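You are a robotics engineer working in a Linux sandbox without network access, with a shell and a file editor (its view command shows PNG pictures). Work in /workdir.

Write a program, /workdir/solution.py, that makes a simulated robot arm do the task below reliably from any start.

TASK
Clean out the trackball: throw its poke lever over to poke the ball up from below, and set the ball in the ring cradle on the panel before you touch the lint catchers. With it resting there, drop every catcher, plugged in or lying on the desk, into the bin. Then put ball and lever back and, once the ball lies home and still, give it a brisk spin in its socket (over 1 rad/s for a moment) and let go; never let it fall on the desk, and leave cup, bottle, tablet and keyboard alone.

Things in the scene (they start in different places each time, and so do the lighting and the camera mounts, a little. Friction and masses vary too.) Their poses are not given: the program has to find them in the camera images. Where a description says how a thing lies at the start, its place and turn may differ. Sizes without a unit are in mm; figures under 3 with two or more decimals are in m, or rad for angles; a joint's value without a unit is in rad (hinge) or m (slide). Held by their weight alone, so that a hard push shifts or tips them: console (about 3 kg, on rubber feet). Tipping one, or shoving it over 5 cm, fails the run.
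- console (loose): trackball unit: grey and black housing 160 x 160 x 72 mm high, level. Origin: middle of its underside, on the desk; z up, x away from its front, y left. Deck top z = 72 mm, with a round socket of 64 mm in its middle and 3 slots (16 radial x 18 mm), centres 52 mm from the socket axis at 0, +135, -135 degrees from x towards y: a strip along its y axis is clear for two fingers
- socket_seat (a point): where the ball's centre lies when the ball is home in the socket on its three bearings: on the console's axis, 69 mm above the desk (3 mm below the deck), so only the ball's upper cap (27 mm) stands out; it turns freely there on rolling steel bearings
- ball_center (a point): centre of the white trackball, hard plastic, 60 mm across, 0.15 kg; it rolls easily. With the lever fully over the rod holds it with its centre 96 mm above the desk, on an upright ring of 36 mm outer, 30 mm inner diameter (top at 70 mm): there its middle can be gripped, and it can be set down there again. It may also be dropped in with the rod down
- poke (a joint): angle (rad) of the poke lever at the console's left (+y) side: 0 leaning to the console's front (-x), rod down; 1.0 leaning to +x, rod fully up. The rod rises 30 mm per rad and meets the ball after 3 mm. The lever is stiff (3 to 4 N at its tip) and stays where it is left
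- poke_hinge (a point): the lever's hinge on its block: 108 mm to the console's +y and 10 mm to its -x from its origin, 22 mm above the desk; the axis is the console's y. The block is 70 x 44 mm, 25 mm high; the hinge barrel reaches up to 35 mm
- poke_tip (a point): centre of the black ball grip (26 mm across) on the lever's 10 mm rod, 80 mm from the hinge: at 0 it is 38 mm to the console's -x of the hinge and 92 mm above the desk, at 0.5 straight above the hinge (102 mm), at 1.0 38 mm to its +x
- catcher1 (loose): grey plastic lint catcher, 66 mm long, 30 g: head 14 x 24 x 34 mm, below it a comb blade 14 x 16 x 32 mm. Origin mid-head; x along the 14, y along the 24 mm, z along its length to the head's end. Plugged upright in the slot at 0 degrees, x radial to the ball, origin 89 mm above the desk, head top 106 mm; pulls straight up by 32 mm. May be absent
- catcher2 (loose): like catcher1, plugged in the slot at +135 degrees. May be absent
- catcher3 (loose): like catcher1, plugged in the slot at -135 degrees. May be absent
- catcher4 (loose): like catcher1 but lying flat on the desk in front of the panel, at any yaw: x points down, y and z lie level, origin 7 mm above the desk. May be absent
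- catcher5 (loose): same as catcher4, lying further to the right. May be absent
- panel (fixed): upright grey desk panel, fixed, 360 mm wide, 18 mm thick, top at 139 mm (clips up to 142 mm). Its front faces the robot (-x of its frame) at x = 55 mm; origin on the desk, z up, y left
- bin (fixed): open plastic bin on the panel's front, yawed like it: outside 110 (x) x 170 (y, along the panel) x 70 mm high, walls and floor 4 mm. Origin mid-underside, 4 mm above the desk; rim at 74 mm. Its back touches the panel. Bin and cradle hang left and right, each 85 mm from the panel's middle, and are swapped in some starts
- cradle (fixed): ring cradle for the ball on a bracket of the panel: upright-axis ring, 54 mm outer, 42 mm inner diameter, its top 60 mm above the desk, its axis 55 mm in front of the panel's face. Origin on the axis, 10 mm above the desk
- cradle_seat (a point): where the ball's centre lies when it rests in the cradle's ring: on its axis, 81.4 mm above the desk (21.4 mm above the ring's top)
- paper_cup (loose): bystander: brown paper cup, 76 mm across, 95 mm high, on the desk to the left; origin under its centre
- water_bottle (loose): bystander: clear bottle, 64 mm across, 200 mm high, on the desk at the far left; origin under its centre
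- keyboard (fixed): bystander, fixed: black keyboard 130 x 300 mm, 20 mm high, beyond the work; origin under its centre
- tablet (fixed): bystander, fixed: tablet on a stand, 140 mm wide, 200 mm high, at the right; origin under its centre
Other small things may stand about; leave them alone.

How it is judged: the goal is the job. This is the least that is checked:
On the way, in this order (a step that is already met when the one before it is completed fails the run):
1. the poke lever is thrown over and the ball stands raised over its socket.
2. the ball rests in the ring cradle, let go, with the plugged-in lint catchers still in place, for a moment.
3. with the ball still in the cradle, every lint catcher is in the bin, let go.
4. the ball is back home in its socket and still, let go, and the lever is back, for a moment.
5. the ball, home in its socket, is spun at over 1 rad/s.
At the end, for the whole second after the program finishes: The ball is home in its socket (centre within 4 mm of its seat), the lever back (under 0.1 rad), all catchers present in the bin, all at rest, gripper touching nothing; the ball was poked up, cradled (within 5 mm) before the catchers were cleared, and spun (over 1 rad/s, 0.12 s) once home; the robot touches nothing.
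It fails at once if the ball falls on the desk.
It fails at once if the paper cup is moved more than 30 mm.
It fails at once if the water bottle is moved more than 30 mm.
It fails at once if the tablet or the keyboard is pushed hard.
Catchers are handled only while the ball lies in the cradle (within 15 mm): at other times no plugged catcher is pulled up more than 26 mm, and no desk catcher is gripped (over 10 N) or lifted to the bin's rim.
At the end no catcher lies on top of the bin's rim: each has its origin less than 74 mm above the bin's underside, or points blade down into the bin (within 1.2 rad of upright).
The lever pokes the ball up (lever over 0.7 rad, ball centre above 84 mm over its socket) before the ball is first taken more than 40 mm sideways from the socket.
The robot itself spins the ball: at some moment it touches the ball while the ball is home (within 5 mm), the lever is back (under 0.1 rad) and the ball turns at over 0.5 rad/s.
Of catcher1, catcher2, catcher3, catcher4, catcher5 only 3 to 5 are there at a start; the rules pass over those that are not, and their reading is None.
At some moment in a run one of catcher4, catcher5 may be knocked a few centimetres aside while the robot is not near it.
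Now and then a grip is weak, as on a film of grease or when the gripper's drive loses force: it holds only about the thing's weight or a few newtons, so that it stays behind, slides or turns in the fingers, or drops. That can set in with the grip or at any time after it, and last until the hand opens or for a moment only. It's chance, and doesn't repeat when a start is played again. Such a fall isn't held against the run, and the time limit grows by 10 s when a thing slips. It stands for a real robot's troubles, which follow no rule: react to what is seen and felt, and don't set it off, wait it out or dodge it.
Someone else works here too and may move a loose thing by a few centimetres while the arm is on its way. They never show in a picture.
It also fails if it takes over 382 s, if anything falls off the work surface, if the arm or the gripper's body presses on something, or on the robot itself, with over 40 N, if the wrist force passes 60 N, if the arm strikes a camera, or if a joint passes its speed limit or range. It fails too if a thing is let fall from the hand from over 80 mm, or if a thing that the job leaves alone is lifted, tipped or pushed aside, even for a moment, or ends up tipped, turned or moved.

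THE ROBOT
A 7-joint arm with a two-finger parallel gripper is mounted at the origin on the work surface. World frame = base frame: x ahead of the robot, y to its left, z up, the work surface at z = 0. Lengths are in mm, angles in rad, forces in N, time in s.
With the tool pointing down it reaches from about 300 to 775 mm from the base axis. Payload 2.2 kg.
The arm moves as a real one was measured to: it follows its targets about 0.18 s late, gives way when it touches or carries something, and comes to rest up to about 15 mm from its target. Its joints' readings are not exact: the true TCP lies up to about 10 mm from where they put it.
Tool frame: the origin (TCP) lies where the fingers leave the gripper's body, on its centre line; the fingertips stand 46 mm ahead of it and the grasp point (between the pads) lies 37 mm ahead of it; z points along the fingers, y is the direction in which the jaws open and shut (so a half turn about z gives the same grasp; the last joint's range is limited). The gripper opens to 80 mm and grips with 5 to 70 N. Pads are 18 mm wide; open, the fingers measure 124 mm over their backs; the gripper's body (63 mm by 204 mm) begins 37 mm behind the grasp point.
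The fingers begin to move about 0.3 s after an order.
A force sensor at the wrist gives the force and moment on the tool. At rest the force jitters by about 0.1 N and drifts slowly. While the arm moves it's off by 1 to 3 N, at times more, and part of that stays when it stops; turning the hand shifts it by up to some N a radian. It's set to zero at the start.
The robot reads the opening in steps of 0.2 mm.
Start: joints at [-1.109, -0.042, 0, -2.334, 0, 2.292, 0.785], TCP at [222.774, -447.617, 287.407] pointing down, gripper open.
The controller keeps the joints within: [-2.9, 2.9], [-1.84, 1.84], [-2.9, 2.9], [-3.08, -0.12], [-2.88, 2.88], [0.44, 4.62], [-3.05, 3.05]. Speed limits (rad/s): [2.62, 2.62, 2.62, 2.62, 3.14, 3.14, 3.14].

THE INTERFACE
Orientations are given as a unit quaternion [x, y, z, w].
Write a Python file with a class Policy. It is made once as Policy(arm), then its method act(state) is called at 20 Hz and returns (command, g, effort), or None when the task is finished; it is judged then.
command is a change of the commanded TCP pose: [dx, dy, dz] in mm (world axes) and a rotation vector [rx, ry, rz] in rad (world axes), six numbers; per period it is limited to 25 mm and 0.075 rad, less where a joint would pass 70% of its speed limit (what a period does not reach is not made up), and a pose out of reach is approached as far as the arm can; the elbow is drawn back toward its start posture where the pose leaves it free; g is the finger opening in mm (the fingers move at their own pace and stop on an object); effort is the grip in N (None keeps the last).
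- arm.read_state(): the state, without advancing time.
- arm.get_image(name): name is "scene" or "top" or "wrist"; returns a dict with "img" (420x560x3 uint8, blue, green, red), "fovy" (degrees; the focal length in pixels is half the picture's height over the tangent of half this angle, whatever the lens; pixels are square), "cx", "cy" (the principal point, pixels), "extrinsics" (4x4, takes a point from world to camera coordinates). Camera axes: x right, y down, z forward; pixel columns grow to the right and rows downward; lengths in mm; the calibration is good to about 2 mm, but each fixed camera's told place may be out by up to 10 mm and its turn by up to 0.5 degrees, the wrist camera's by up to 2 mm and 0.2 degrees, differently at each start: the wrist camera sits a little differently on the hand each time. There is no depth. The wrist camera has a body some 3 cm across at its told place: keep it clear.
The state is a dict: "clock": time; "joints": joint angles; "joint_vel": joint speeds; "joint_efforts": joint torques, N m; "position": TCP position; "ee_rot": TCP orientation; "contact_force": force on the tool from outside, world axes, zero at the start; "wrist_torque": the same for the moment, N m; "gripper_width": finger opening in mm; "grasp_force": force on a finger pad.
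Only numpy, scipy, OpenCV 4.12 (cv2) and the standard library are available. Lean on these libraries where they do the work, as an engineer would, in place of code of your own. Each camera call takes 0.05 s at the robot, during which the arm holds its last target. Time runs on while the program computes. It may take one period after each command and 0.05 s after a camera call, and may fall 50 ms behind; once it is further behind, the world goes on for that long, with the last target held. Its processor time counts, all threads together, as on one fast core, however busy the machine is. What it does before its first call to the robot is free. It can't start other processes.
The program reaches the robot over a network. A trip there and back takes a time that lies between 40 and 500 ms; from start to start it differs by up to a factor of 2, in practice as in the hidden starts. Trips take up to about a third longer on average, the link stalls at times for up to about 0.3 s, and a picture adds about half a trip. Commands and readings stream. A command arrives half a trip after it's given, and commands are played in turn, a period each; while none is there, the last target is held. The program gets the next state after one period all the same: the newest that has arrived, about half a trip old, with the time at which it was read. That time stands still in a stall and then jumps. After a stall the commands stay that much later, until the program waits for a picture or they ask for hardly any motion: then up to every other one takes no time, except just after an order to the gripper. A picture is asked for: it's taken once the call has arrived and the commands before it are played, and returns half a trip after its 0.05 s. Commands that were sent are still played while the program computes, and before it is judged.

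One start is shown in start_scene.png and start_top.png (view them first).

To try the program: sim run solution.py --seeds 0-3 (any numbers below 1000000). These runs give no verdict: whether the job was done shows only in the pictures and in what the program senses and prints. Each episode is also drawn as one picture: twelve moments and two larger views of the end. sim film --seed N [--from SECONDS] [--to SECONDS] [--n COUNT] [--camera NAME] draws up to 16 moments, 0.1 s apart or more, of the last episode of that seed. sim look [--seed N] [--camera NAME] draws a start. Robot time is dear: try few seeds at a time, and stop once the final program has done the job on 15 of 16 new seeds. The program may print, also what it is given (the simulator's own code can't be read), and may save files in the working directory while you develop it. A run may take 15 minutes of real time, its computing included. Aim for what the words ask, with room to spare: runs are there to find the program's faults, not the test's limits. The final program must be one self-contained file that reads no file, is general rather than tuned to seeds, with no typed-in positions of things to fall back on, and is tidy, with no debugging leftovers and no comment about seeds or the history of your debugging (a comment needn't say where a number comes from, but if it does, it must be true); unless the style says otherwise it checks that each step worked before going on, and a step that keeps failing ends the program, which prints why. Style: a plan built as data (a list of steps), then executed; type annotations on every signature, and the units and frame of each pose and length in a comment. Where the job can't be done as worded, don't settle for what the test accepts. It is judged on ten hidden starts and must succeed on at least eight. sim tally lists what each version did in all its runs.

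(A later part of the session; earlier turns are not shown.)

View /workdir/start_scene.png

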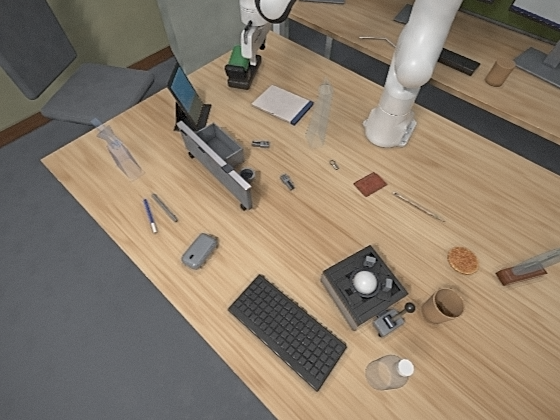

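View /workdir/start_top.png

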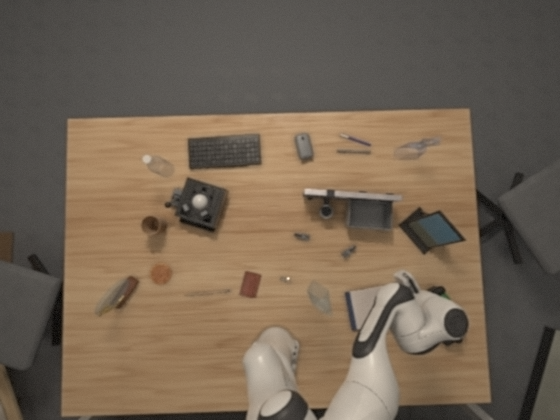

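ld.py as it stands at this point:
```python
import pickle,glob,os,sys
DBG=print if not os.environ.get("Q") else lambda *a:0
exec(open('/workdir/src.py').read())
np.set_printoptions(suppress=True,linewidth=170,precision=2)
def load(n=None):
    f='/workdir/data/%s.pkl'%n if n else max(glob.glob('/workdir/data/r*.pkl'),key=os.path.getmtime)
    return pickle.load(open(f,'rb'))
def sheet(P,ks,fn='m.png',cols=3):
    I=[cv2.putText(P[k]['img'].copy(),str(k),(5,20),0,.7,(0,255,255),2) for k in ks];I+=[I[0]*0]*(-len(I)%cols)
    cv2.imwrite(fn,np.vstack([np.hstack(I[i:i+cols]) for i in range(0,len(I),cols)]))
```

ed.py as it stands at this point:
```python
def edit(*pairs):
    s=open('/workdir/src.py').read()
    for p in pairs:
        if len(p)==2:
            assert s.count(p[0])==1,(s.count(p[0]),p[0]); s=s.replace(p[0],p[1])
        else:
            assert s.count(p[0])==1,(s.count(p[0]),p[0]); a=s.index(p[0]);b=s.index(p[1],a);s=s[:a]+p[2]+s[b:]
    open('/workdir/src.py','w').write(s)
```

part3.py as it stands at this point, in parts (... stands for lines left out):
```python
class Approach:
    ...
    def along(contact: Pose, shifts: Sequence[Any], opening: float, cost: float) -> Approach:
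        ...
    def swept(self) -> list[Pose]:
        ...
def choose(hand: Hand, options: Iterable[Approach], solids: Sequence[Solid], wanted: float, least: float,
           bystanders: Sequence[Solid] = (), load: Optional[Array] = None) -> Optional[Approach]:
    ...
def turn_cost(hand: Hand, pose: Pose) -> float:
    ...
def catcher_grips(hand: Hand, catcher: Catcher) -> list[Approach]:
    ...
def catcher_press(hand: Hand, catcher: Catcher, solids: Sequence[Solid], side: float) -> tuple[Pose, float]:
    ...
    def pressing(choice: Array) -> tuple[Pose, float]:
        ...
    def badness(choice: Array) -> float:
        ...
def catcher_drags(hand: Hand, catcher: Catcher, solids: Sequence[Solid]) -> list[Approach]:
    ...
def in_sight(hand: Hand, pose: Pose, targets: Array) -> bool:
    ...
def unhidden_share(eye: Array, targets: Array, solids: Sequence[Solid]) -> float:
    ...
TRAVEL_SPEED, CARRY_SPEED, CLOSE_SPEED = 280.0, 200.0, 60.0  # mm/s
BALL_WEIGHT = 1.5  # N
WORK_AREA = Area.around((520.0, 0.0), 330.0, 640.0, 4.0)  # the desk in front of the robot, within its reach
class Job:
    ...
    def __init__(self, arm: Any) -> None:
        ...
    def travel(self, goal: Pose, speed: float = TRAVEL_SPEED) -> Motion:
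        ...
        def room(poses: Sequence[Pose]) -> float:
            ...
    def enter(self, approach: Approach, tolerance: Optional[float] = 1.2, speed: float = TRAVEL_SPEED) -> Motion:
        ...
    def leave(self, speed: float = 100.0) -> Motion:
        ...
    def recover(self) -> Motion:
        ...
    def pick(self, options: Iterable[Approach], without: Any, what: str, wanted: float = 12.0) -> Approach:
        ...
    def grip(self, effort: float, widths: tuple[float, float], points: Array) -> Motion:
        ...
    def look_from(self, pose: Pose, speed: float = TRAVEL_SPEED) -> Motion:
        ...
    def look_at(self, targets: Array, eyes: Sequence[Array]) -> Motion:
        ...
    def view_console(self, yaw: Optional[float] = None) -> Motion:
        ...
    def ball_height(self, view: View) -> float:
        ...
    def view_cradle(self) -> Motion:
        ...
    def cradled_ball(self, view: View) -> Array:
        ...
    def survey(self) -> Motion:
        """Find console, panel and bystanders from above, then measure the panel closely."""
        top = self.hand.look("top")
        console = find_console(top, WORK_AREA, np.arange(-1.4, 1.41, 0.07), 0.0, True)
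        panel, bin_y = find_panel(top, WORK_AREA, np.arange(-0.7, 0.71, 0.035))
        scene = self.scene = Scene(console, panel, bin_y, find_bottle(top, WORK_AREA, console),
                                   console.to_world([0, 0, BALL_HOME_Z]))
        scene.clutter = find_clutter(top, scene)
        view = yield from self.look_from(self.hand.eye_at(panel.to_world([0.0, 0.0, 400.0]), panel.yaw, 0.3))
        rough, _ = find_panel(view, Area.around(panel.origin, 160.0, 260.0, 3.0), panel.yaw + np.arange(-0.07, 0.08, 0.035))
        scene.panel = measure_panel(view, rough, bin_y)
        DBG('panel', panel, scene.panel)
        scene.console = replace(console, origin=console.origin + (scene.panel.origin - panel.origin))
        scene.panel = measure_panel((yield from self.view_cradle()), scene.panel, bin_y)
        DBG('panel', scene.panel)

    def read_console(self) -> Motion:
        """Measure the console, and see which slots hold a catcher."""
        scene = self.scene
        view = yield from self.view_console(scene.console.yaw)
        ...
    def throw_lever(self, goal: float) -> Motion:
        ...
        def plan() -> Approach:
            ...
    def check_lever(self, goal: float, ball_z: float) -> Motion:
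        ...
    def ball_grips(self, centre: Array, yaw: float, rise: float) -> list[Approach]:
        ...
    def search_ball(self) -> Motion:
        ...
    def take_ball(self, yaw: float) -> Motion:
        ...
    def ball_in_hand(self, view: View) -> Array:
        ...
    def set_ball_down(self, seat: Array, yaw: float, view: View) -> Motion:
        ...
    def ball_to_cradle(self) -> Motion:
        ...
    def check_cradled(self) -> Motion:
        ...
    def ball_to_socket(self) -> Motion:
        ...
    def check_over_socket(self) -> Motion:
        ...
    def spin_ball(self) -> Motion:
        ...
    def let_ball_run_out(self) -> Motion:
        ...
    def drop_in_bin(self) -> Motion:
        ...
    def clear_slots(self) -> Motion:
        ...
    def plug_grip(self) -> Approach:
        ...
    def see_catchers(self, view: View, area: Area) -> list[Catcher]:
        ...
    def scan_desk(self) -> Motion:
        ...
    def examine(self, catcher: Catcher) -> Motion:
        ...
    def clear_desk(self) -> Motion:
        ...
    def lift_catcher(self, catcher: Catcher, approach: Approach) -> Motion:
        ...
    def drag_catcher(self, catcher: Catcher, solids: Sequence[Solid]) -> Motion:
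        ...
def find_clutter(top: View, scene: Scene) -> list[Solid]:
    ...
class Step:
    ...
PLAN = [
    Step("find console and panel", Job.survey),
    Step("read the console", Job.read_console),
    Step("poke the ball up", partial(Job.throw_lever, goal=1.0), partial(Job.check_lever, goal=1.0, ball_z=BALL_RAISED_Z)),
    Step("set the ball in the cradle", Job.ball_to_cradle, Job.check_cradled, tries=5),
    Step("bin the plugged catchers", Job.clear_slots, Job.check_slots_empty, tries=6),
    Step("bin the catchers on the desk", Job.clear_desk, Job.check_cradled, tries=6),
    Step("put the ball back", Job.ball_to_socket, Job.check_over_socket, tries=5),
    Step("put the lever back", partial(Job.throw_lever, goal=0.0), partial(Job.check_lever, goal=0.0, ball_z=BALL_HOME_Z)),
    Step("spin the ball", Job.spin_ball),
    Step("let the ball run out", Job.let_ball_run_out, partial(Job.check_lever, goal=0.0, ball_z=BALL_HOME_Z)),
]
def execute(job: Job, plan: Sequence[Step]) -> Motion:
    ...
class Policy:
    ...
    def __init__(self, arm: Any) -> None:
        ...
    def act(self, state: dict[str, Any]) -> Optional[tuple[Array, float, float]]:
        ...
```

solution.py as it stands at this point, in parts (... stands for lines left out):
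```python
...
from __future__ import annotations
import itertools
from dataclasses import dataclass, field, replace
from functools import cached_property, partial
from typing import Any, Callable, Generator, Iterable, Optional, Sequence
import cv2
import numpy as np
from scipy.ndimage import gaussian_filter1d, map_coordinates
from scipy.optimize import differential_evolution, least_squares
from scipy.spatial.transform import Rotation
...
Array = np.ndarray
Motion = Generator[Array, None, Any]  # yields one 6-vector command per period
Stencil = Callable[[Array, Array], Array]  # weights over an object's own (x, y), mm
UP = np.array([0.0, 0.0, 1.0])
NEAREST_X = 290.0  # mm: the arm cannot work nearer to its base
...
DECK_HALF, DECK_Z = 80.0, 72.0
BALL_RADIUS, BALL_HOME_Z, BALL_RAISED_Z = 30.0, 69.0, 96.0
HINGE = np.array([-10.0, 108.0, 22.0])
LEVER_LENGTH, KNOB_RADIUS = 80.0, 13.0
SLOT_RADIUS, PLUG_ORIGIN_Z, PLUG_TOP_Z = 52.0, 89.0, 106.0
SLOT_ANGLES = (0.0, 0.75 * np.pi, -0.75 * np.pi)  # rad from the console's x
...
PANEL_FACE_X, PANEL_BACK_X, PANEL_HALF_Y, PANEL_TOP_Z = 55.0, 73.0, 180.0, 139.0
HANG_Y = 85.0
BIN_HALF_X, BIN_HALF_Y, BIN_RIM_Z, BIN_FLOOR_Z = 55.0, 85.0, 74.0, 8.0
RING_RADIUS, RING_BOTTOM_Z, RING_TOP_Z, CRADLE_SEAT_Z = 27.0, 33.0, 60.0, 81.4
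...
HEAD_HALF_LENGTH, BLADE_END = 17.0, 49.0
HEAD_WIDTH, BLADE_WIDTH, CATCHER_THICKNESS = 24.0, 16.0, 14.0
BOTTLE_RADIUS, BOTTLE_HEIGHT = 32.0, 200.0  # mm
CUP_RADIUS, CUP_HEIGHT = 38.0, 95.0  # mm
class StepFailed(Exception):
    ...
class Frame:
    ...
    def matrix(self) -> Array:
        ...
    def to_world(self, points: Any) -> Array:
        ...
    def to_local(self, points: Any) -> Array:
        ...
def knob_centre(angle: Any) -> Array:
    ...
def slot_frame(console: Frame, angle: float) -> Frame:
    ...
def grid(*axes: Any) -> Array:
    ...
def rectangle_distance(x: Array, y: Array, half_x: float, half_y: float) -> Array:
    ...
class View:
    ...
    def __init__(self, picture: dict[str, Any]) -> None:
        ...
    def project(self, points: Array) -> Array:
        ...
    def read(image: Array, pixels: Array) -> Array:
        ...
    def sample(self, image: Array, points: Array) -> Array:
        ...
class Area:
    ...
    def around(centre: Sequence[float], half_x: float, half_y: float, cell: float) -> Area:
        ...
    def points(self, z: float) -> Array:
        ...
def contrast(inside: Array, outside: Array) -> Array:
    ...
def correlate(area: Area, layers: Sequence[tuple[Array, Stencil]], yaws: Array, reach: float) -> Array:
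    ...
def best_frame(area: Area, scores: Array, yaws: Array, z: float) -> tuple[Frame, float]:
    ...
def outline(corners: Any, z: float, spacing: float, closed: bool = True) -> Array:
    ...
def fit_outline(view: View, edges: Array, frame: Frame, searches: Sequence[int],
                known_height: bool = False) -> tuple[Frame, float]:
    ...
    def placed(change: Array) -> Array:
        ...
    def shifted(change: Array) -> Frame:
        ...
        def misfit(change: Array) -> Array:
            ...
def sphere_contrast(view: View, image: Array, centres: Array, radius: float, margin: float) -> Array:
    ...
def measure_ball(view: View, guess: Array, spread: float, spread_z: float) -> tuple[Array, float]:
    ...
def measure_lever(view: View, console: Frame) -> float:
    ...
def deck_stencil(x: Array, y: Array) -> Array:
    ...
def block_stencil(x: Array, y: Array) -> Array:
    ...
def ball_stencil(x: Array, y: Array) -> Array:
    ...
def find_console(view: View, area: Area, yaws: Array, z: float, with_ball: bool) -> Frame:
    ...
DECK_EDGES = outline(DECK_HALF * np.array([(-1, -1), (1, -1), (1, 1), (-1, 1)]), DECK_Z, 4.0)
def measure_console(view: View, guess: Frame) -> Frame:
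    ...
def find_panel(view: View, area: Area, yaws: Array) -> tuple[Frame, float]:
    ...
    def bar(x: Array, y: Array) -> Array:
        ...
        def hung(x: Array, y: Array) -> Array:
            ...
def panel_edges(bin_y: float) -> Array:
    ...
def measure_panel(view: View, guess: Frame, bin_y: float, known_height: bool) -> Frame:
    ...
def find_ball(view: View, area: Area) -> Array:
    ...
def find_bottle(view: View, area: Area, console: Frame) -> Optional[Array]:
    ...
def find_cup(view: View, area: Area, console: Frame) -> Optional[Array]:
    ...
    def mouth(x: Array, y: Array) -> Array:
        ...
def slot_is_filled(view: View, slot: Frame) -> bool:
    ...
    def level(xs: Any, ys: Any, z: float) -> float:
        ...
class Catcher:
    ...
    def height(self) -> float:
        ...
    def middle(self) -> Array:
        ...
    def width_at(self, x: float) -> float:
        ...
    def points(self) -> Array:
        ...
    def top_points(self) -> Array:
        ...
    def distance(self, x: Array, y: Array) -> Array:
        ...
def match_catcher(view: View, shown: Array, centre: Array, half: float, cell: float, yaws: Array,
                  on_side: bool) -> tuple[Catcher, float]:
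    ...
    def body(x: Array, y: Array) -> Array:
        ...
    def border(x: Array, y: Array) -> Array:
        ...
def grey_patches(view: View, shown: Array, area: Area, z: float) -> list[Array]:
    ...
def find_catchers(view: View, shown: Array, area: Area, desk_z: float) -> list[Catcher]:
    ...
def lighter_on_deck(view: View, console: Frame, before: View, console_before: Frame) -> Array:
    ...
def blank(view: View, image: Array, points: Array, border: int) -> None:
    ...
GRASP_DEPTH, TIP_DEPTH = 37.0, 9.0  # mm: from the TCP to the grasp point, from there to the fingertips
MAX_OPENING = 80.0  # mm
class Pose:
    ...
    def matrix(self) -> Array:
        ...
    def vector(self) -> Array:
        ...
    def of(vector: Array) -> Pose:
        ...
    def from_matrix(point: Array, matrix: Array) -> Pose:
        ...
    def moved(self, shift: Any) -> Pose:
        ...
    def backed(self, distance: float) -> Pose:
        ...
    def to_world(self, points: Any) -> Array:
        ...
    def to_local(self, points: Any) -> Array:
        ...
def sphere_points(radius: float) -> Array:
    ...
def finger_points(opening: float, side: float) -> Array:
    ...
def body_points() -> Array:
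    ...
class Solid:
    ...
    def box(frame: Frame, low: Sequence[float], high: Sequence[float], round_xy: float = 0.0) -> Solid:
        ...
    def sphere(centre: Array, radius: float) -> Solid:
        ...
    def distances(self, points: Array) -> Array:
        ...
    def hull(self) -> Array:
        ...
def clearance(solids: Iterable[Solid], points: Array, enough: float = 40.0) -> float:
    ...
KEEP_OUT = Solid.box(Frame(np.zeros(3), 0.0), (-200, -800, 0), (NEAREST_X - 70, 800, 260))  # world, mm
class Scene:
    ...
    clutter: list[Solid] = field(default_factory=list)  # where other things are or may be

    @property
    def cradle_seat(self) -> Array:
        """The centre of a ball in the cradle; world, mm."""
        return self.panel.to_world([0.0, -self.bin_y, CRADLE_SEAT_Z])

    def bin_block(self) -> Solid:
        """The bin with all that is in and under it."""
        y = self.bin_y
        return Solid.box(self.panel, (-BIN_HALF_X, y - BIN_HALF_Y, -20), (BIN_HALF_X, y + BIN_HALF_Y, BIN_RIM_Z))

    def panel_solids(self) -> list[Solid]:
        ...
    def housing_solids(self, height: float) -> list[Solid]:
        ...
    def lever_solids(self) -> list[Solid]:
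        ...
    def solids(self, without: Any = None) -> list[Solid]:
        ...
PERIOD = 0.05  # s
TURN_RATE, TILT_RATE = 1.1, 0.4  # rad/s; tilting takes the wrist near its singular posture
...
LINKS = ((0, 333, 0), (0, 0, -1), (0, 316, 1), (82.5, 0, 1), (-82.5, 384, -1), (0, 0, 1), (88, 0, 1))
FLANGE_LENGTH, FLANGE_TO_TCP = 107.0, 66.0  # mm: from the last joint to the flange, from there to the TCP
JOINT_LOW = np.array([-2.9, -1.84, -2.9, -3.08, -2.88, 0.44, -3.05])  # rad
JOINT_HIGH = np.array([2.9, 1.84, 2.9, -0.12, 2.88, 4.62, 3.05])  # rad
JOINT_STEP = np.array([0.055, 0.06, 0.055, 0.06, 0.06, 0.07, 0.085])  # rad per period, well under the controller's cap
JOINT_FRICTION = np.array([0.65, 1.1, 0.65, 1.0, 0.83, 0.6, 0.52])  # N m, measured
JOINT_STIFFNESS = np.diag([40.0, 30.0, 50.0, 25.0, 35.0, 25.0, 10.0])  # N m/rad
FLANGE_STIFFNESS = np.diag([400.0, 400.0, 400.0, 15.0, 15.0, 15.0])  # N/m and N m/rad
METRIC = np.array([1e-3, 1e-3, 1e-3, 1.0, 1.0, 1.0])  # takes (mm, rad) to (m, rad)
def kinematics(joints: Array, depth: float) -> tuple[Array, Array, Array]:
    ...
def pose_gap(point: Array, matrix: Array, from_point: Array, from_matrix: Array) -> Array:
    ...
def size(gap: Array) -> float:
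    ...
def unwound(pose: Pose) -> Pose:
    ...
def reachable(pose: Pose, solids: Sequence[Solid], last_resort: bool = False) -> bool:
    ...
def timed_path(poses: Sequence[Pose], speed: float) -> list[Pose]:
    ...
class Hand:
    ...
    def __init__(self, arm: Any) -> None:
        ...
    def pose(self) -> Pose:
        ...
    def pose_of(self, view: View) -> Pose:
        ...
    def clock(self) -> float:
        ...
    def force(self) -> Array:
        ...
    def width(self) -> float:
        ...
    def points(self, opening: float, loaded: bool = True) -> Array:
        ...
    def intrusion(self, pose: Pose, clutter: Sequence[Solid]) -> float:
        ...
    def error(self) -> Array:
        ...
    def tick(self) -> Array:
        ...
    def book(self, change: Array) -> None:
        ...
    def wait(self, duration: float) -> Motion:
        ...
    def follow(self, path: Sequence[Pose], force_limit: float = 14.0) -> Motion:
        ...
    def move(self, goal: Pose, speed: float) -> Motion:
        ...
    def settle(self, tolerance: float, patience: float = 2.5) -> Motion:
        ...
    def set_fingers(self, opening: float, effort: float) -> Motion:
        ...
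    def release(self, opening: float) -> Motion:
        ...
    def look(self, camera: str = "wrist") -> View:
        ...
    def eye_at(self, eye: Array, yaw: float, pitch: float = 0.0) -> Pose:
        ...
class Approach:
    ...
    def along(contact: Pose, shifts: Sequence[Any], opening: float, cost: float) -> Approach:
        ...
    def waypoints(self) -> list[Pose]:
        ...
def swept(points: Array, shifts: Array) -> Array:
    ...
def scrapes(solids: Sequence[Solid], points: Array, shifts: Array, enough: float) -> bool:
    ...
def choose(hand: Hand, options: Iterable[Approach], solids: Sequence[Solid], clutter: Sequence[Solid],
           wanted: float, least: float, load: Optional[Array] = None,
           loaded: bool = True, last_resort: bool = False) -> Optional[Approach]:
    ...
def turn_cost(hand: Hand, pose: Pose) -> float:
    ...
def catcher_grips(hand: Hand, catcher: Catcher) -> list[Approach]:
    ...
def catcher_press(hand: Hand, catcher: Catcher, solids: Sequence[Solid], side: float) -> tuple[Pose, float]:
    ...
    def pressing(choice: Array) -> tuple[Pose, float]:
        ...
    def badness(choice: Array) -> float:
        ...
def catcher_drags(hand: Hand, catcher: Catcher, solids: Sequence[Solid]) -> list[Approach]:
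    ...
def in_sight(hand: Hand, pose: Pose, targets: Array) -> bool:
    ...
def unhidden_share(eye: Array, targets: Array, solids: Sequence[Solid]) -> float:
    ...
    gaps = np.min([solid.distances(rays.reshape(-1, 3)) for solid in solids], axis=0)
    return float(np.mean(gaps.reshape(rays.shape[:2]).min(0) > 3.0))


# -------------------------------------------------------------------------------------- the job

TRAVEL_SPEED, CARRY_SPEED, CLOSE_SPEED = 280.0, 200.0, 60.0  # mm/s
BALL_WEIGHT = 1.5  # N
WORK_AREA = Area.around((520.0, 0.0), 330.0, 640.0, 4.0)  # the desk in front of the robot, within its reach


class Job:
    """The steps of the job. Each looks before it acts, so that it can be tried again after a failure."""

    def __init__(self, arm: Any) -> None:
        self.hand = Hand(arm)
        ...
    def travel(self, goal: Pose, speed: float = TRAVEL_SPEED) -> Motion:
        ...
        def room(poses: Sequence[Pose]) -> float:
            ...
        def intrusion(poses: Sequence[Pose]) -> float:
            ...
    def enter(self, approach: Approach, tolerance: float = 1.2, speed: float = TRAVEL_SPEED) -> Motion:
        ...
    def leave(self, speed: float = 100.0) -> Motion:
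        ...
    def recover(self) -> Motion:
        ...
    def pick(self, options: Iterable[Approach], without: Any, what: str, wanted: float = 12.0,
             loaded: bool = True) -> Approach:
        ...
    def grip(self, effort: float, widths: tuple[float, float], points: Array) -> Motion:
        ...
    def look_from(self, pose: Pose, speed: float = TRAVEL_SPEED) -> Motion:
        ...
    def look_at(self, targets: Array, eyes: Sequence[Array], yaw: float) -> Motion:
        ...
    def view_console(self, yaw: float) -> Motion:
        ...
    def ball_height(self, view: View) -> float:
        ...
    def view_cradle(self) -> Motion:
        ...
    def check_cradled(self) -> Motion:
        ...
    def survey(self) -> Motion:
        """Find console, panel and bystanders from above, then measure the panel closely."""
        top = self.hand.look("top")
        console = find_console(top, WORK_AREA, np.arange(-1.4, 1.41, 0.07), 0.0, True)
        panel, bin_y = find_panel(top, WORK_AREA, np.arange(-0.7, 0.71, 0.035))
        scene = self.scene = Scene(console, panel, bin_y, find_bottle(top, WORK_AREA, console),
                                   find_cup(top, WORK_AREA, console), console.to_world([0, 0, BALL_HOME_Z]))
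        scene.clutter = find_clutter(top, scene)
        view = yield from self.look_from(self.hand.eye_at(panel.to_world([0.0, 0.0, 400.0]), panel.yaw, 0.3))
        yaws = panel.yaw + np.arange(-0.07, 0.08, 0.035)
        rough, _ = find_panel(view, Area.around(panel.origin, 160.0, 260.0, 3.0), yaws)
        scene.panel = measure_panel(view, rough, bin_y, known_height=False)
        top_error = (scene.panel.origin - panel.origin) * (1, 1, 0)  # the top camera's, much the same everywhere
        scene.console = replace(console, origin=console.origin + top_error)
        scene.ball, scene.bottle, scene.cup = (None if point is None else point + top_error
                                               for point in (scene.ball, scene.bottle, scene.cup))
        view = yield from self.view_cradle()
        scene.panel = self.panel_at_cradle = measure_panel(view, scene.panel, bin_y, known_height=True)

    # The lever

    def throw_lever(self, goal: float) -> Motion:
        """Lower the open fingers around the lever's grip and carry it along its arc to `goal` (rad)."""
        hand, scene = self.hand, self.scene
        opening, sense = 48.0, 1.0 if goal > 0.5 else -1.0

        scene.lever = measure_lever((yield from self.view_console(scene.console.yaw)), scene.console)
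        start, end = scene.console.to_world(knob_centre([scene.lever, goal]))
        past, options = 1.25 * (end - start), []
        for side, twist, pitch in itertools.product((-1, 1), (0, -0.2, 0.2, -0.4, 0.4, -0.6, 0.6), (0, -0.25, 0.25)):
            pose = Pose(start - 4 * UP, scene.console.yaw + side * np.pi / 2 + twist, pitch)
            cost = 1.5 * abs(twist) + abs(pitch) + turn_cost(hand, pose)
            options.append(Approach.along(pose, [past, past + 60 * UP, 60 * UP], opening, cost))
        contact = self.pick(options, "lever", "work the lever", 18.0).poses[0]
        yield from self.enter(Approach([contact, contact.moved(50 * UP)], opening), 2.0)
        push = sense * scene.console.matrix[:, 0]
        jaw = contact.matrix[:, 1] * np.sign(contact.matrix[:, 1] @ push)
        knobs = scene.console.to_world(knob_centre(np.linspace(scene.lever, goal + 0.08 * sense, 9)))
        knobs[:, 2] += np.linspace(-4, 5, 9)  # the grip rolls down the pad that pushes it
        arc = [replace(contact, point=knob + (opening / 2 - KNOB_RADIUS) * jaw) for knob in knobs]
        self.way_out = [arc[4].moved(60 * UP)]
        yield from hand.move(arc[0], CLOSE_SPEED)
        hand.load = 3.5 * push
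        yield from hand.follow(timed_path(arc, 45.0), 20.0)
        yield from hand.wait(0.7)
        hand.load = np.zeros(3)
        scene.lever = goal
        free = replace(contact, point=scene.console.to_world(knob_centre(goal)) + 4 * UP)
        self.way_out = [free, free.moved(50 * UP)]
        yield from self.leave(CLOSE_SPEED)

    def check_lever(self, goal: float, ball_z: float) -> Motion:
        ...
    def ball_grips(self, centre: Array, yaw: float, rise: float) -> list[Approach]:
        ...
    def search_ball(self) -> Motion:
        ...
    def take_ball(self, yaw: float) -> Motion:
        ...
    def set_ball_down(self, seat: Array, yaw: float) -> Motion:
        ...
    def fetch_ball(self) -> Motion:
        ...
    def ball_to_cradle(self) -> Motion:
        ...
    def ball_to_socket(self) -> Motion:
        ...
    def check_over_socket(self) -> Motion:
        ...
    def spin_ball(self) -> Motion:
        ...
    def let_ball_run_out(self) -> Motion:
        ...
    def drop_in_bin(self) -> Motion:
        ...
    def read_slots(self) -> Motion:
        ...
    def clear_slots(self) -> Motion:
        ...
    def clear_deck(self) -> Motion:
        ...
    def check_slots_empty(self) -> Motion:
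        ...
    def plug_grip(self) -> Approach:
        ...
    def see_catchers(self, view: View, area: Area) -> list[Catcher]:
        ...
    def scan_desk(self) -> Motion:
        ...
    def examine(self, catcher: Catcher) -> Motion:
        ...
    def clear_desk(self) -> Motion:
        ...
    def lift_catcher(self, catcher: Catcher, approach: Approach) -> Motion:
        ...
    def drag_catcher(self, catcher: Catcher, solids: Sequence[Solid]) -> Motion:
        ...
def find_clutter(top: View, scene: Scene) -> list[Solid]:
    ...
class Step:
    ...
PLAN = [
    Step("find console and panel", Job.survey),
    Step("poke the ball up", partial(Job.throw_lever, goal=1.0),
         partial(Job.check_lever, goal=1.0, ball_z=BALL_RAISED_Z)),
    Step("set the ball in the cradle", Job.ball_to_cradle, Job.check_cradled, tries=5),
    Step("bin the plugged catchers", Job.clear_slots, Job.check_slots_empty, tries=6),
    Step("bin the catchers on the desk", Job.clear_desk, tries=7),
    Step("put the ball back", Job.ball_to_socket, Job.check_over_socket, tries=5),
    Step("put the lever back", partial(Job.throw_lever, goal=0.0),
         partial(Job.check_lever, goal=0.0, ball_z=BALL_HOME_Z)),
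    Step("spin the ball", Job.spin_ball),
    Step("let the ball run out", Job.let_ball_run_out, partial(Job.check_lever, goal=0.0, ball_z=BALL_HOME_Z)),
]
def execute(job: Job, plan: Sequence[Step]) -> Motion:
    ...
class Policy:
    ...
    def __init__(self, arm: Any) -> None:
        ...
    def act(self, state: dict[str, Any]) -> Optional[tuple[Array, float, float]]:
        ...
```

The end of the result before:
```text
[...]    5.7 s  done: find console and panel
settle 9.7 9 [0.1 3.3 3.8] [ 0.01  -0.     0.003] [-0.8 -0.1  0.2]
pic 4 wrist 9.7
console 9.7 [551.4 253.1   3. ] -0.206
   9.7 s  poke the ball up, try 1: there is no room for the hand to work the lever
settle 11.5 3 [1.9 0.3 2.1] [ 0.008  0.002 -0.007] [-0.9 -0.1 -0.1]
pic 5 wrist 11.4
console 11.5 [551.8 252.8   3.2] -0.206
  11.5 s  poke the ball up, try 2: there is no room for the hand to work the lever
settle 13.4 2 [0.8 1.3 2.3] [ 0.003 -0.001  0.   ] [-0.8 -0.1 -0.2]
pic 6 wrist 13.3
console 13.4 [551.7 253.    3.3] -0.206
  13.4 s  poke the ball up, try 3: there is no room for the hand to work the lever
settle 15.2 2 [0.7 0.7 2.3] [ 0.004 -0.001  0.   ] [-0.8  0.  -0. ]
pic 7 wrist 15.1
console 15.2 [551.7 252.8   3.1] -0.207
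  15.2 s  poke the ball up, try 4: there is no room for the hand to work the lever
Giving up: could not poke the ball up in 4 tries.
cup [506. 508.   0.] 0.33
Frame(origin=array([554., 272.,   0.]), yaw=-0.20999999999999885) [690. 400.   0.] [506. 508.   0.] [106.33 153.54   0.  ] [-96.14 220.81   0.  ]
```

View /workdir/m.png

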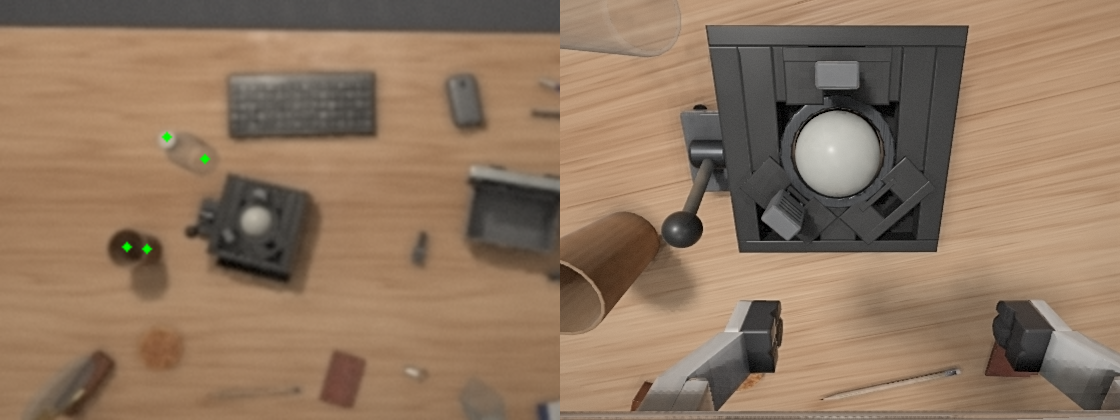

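```bash
cd /workdir && cat > t17.py <<'E'
from ld import *
tops=[pickle.load(open(f,'rb'))['top'] for f in sorted(glob.glob('data/p0_*.pkl'))]+[load(n)[1][1] for n in 'r45bbab r2311c4 rdc2b7e r79307a rd5b399 r72b8e4 r70d60e ra904b2'.split()]
S=[]
for p in tops:
    top=View(p);console = find_console(top, WORK_AREA, np.arange(-1.4, 1.41, 0.07), 0.0, True)
    panel, bin_y = find_panel(top, WORK_AREA, np.arange(-0.7, 0.71, 0.035))
    b=find_bottle(top, WORK_AREA, console);c=find_cup(top, WORK_AREA, console)
    S.append((console.origin,console.yaw,panel.origin,panel.yaw,bin_y,b,c))
    print(console.origin[:2],round(console.yaw,2),b,c,None if b is None else np.round(console.to_local(b)[:2]),None if c is None else np.round(console.to_local(c)[:2]))
pickle.dump(S,open('S.pkl','wb'))
L,P=load('r72b8e4');v=View(P[-1]);con=Frame(np.array([551.7,252.8,3.1]),-.207)
a=P[-1]['img'].copy();t=np.arange(0,6.3,.2)
for sh,col in(((-6,-28,0),(0,0,255)),((-2.3,-19,0),(0,255,0))):
  for f,r,h in(((690,400,3),32,100),((506,508,3),38,95)):
    for z in (0,h): cv2.polylines(a,[v.project(np.add(f,sh)+np.c_[r*np.cos(t),r*np.sin(t),z+0*t]).round().astype(np.int32)],True,col)
cv2.imwrite('m.png',cv2.resize(a[:,:280],None,fx=2,fy=2))
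E
Q=1 python3 t17.py
```

View /workdir/m.png

```text
[450.  72.] 0.07 [646. 408.   0.] [526. 468.   0.] [219. 321.] [104. 390.]
[570.  72.] 0.0 [710. 400.   0.] [486. 524.   0.] [140. 328.] [-84. 452.]
[510.  68.] -0.35 [686. 380.   0.] [470. 500.   0.] [ 58. 353.] [-186.  392.]
[566. 128.] -0.49 [722. 408.   0.] [526. 464.   0.] [  6. 320.] [-193.  278.]
[478. 228.] -0.35 [674. 384.   0.] [506. 500.   0.] [131. 214.] [-67. 265.]
[470. 228.] 0.14 [718. 444.   0.] [530. 440.   0.] [276. 179.] [ 89. 202.]
[546. 216.] -0.35 [698. 388.   0.] [502. 456.   0.] [ 84. 214.] [-124.  210.]
[498. 152.] 0.28 [658. 384.   0.] [542. 464.   0.] [218. 179.] [129. 288.]
[486.  88.] -0.28 [718. 428.   0.] [486. 468.   0.] [129. 391.] [-105.  365.]
[466. 216.] 0.28 [734. 408.   0.] [510. 500.   0.] [311. 110.] [121. 261.]
[546. 128.] -0.35 [662. 384.   0.] [514. 440.   0.] [ 21. 280.] [-137.  282.]
[474.  64.] -0.21 [646. 436.   0.] [422. 460.   0.] [ 91. 400.] [-133.  376.]
[594. 180.] -0.21 [714. 420.   0.] [434. 500.   0.] [ 67. 260.] [-223.  280.]
[542. 168.] -0.56 [686. 424.   0.] [450. 484.   0.] [-14. 293.] [-246.  219.]
[458. 260.] 0.21 [646. 408.   0.] [454. 468.   0.] [215. 106.] [ 39. 204.]
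[526. 264.] -0.07 [694. 404.   0.] [478. 492.   0.] [158. 151.] [-64. 224.]
[414. 240.] 0.0 [622. 396.   0.] [434. 476.   0.] [208. 156.] [ 20. 236.]
[554. 228.] 0.0 [662. 396.   0.] [482. 488.   0.] [108. 168.] [-72. 260.]
[542. 184.] -0.28 [694. 404.   0.] [410. 488.   0.] [ 85. 253.] [-211.  256.]
[538.  92.] -0.7 [690. 420.   0.] [518. 480.   0.] [-95. 349.] [-265.  284.]
[474. 244.] 0.49 [690. 388.   0.] [474. 484.   0.] [258.  25.] [113. 212.]
[446. 132.] 0.14 [706. 440.   0.] [442. 504.   0.] [300. 269.] [ 48. 369.]
[522. 132.] 0.0 [722. 428.   0.] [470. 532.   0.] [200. 296.] [-52. 400.]
[482.  96.] -0.35 [714. 428.   0.] [426. 528.   0.] [104. 391.] [-201.  387.]
[434. 200.] -0.07 [682. 440.   0.] [454. 448.   0.] [231. 257.] [  3. 249.]
[446. 216.] -0.07 [682. 388.   0.] [466. 504.   0.] [223. 188.] [ -0. 289.]
[582. 148.] -0.28 [682. 392.   0.] [470. 484.   0.] [ 29. 262.] [-200.  292.]
[426. 236.] 0.0 [662. 384.   0.] [462. 484.   0.] [236. 148.] [ 36. 248.]
[470. 228.] -0.28 [706. 440.   0.] [438. 424.   0.] [168. 269.] [-85. 180.]
[422. 272.] 0.14 [670. 448.   0.] [482. 456.   0.] [270. 140.] [ 85. 174.]
[426. 212.] 0.35 [682. 404.   0.] [446. 448.   0.] [306.  93.] [100. 215.]
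[554. 272.] -0.21 [690. 400.   0.] [506. 508.   0.] [106. 154.] [-96. 221.]
[506. 144.] -0.07 [630. 392.   0.] [514. 512.   0.] [106. 256.] [-18. 368.]
[446. 116.] 0.0 [634. 380.   0.] [486. 460.   0.] [188. 264.] [ 40. 344.]
```

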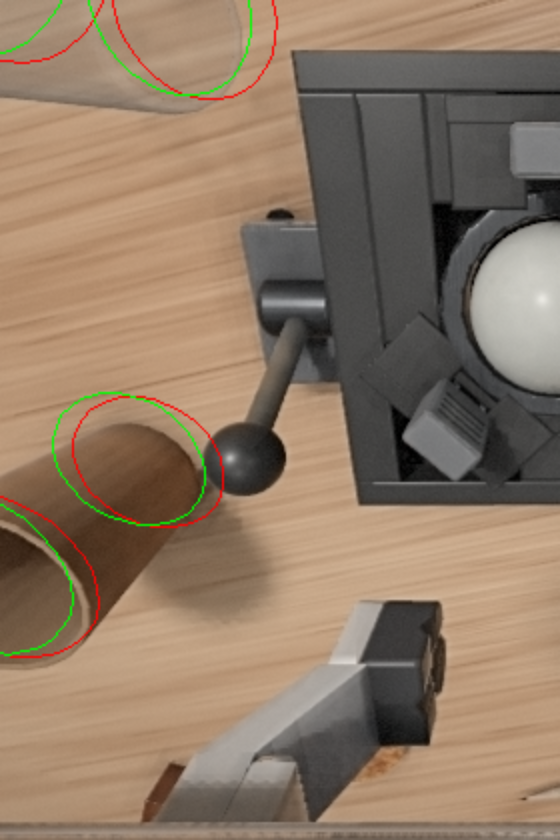

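```bash
cd /workdir && python3 - <<'E'
from ed import edit
edit(
('''    def bin_block(self)''','''    def correct(self, shift: Array) -> None:
        """Shift (world, mm) the things that only the top camera has seen."""
        self.ball, self.bottle, self.cup = (None if point is None else point + shift
                                            for point in (self.ball, self.bottle, self.cup))

    def bin_block(self)'''),
('''        """Find console, panel and bystanders from above, then measure the panel closely."""
''','''        """Find console, panel and bystanders from above, then measure panel and console closely."""
        yield from self.hand.move(self.parked, TRAVEL_SPEED)
'''),
('''        scene.ball, scene.bottle, scene.cup = (None if point is None else point + top_error
                                               for point in (scene.ball, scene.bottle, scene.cup))
''','''        scene.correct(top_error)
'''),
('''        DBG('panel', scene.panel)
''','''        DBG('panel', scene.panel)
        yield from self.view_console(console.yaw)
        rest = (scene.console.origin - console.origin - top_error) * (1, 1, 0)
        if np.linalg.norm(rest) < 15:  # any more, and the console itself has been moved
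            scene.correct(rest)
'''),
('''    def throw_lever(self, goal''','''        push = sense''','''    def lever_contact(self, goal: float) -> Pose:
        """A pose with the open fingers around the lever's grip, from which it can be carried to `goal` (rad)."""
        console = self.scene.console
        start, end = console.to_world(knob_centre([self.scene.lever, goal]))
        past, options = 1.25 * (end - start), []
        for side, twist, pitch, roll in itertools.product(
                (-1, 1), np.linspace(-0.7, 0.7, 9), (0, -0.25, 0.25, -0.45, 0.45), (0, -0.2, 0.2)):
            pose = Pose(start - 4 * UP, console.yaw + side * np.pi / 2 + twist, pitch, roll)
            cost = 1.5 * abs(twist) + abs(pitch) + 3 * abs(roll) + turn_cost(self.hand, pose)
            options.append(Approach.along(pose, [past, past + 60 * UP, 60 * UP], LEVER_OPENING, cost))
        return self.pick(options, "lever", "work the lever", 18.0).poses[0]

    def throw_lever(self, goal: float) -> Motion:
        """Lower the open fingers around the lever's grip and carry it along its arc to `goal` (rad)."""
        hand, scene = self.hand, self.scene
        sense = 1.0 if goal > 0.5 else -1.0
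        scene.lever = measure_lever((yield from self.view_console(scene.console.yaw)), scene.console)
        scene.ball = scene.console.to_world([0.0, 0.0, BALL_RAISED_Z])  # as it stands at one end of the throw
        contact = self.lever_contact(goal)
        yield from self.enter(Approach([contact, contact.moved(50 * UP)], LEVER_OPENING), 2.0)
'''),
('(opening / 2 - KNOB_RADIUS)','(LEVER_OPENING / 2 - KNOB_RADIUS)'),
('''BALL_WEIGHT = 1.5  # N
''','''BALL_WEIGHT = 1.5  # N
LEVER_OPENING = 48.0  # mm: the fingers straddle the lever's grip without clamping it
'''),
)
E
cat > t18.py <<'E'
from ld import *
import time
class A:
    def __init__(s,L,P): s.L,s.P=L,P
    def read_state(s): return s.L[0][0]
    def get_image(s,n): return s.P[0]
L,P=load('r72b8e4');j=Job(A(L,P));h=j.hand;h.reference=Pose(np.array([500,200,200.]),0.)
rng=np.random.default_rng(0);N=0;n=0;bad=0
cases=[(551.7,252.8,-.207,687.7,381,503.7,489),(554,228,0,662,396,482,488)]
while len(cases)<40:
    c=(rng.uniform(410,595),rng.uniform(60,275),0,rng.uniform(620,735),rng.uniform(380,450),rng.uniform(410,545),rng.uniform(424,530));c=list(c);c[2]=rng.uniform(-.3,.3)-(c[0]-470)/350
    N+=1
    if np.hypot(c[0]-c[3],c[1]-c[4])<215: cases.append(c)
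print('share',38/N)
for c in cases:
    con=Frame(np.array([c[0],c[1],0.]),c[2]);s=j.scene=Scene(con,Frame(np.array([550,-320,0.]),0),85.,np.array([c[3],c[4],0.]),np.array([c[5],c[6],0.]),con.to_world([0,0,96.]));s.clutter=[KEEP_OUT]
    out=[];t=time.time()
    def tr(f):
        try: out.append(f())
        except StepFailed as e: out.append('FAIL')
    def lev(a,b):
        s.lever=a;p=j.lever_contact(b);return np.round([(p.yaw-con.yaw)%np.pi-np.pi/2,p.pitch,p.roll],2).tolist()
    tr(lambda:lev(0,1));s.lever=1.
    tr(lambda:j.pick(j.ball_grips(s.ball,con.yaw,55.),'ball','x') and 'ball')
    s.ball=None
    for k in range(3): tr(lambda:j.plug_grip() and 'plug');s.plugged.pop(0)
    s.ball=con.to_world([0,0,96.]);tr(lambda:lev(1,0));s.lever=0.;s.ball=None
    sp=Pose(con.to_world([0,10,105]),con.yaw);out.append(round(clearance(s.solids()[-2:],sp.to_world(h.points(0)))))
    def vc():
        g=j.view_console(con.yaw);next(g);return 'view'
    tr(vc);h.reference=Pose(np.array([500,200,200.]),0.)
    print(np.round(con.to_local(s.bottle)[:2]),round(np.hypot(c[0]-c[3],c[1]-c[4])),out,'%.1f'%(time.time()-t))
E
Q=1 python3 t18.py
```

```text
share 0.05855161787365177
[107. 153.] 187 [[-0.35, 0.25, -0.2], 'ball', 'plug', 'plug', 'plug', [-0.17, 0.45, -0.2], 40, 'view'] 1.1
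[108. 168.] 200 [[0.0, 0.45, 0.0], 'ball', 'plug', 'plug', 'plug', [-0.17, 0.45, 0.0], 40, 'view'] 0.6
[ 47. 181.] 186 ['FAIL', 'ball', 'plug', 'plug', 'plug', 'FAIL', 26, 'view'] 0.8
[ 23. 187.] 189 ['FAIL', 'ball', 'plug', 'plug', 'plug', 'FAIL', 31, 'view'] 0.9
[ 39. 195.] 199 ['FAIL', 'ball', 'plug', 'plug', 'plug', [0.35, 0.45, -0.2], 40, 'view'] 1.0
[ 88. 178.] 199 [[-0.0, 0.25, -0.2], 'ball', 'plug', 'plug', 'plug', [0.0, 0.45, -0.2], 40, 'view'] 0.9
[ 18. 196.] 197 ['FAIL', 'ball', 'plug', 'plug', 'plug', [0.35, 0.45, -0.2], 40, 'view'] 0.9
[ 93. 152.] 179 ['FAIL', 'ball', 'plug', 'plug', 'plug', 'FAIL', 30, 'view'] 1.0
[168. 124.] 209 [[-0.7, 0.0, 0.0], 'ball', 'plug', 'plug', 'plug', [-0.52, 0.0, -0.2], 40, 'view'] 1.2
[ 62. 195.] 205 [[0.35, 0.45, 0.0], 'ball', 'plug', 'plug', 'plug', [0.18, 0.45, -0.2], 40, 'view'] 1.0
[ 39. 195.] 199 ['FAIL', 'ball', 'plug', 'plug', 'plug', [0.35, 0.45, -0.2], 40, 'view'] 1.0
[ 34. 194.] 197 ['FAIL', 'ball', 'plug', 'plug', 'plug', [0.35, 0.45, -0.2], 38, 'view'] 0.9
[ 44. 187.] 192 ['FAIL', 'ball', 'plug', 'plug', 'plug', [0.35, 0.45, -0.2], 32, 'view'] 1.0
[102. 136.] 170 ['FAIL', 'ball', 'plug', 'plug', 'plug', [-0.52, 0.45, -0.2], 30, 'view'] 1.2
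[ 11. 191.] 191 ['FAIL', 'ball', 'plug', 'plug', 'plug', 'FAIL', 35, 'view'] 0.9
[104. 178.] 206 [[-0.0, 0.45, 0.0], 'ball', 'plug', 'plug', 'plug', [-0.0, 0.45, 0.0], 40, 'view'] 0.5
[ 25. 166.] 168 ['FAIL', 'ball', 'plug', 'plug', 'plug', 'FAIL', 10, 'view'] 0.6
[ 52. 183.] 190 [[-0.52, -0.25, 0.2], 'ball', 'plug', 'plug', 'plug', [0.17, 0.45, -0.2], 30, 'view'] 0.9
[102. 175.] 203 [[0.0, 0.45, -0.2], 'ball', 'plug', 'plug', 'plug', [0.0, 0.45, 0.0], 40, 'view'] 0.5
[ 35. 178.] 181 ['FAIL', 'ball', 'plug', 'plug', 'plug', 'FAIL', 22, 'view'] 0.8
[126. 170.] 212 [[-0.17, 0.45, 0.0], 'ball', 'plug', 'plug', 'plug', [-0.18, 0.45, 0.0], 40, 'view'] 0.4
[122. 159.] 200 [[-0.18, 0.45, 0.0], 'ball', 'plug', 'plug', 'plug', [-0.18, 0.45, 0.0], 40, 'view'] 0.6
[  3. 178.] 178 ['FAIL', 'ball', 'plug', 'plug', 'plug', 'FAIL', 22, 'view'] 0.7
[ 54. 177.] 185 ['FAIL', 'ball', 'plug', 'plug', 'plug', [0.18, 0.45, -0.2], 24, 'view'] 0.9
[ 13. 201.] 201 ['FAIL', 'ball', 'plug', 'plug', 'plug', [0.35, 0.45, -0.2], 40, 'view'] 1.0
[ 44. 183.] 188 ['FAIL', 'ball', 'plug', 'plug', 'plug', [0.35, 0.45, -0.2], 28, 'view'] 0.9
[ 99. 166.] 193 [[-0.0, 0.45, -0.2], 'ball', 'plug', 'plug', 'plug', [-0.18, 0.45, 0.0], 40, 'view'] 0.8
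[ 46. 208.] 213 [[-0.0, 0.0, 0.2], 'ball', 'plug', 'plug', 'plug', [0.18, 0.45, -0.2], 40, 'view'] 0.9
[172. 129.] 215 [[-0.35, 0.45, 0.0], 'ball', 'plug', 'plug', 'plug', [-0.18, 0.45, -0.2], 40, 'view'] 0.9
[ 35. 205.] 208 [[0.0, 0.0, 0.0], 'ball', 'plug', 'plug', 'plug', [0.35, 0.45, -0.2], 40, 'view'] 0.9
[110. 157.] 192 [[-0.17, 0.45, -0.2], 'ball', 'plug', 'plug', 'plug', [-0.17, 0.45, -0.2], 40, 'view'] 0.9
[ 97. 190.] 213 [[-0.0, 0.25, -0.2], 'ball', 'plug', 'plug', 'plug', [0.0, 0.25, 0.0], 40, 'view'] 0.4
[  5. 210.] 211 [[-0.17, 0.0, 0.0], 'ball', 'plug', 'plug', 'plug', [-0.17, 0.0, 0.0], 40, 'view'] 0.7
[124. 163.] 205 [[-0.18, 0.45, 0.0], 'ball', 'plug', 'plug', 'plug', [-0.18, 0.45, 0.0], 40, 'view'] 0.3
[195.  75.] 208 [[-0.17, 0.0, 0.0], 'ball', 'plug', 'plug', 'plug', [-0.35, 0.0, 0.0], 40, 'view'] 1.0
[107. 179.] 209 [[-0.0, 0.45, 0.0], 'ball', 'plug', 'plug', 'plug', [-0.0, 0.45, 0.0], 40, 'view'] 0.4
[ 72. 201.] 213 [[0.0, 0.45, -0.2], 'ball', 'plug', 'plug', 'plug', [0.17, 0.45, 0.0], 40, 'view'] 0.6
[105. 180.] 208 [[-0.18, 0.45, -0.2], 'ball', 'plug', 'plug', 'plug', [0.0, 0.45, 0.0], 40, 'view'] 0.4
[ 16. 191.] 192 ['FAIL', 'ball', 'plug', 'plug', 'plug', [-0.53, -0.25, 0.2], 35, 'view'] 0.9
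[ 97. 180.] 205 [[0.0, 0.25, -0.2], 'ball', 'plug', 'plug', 'plug', [0.0, 0.45, 0.0], 40, 'view'] 0.5
```

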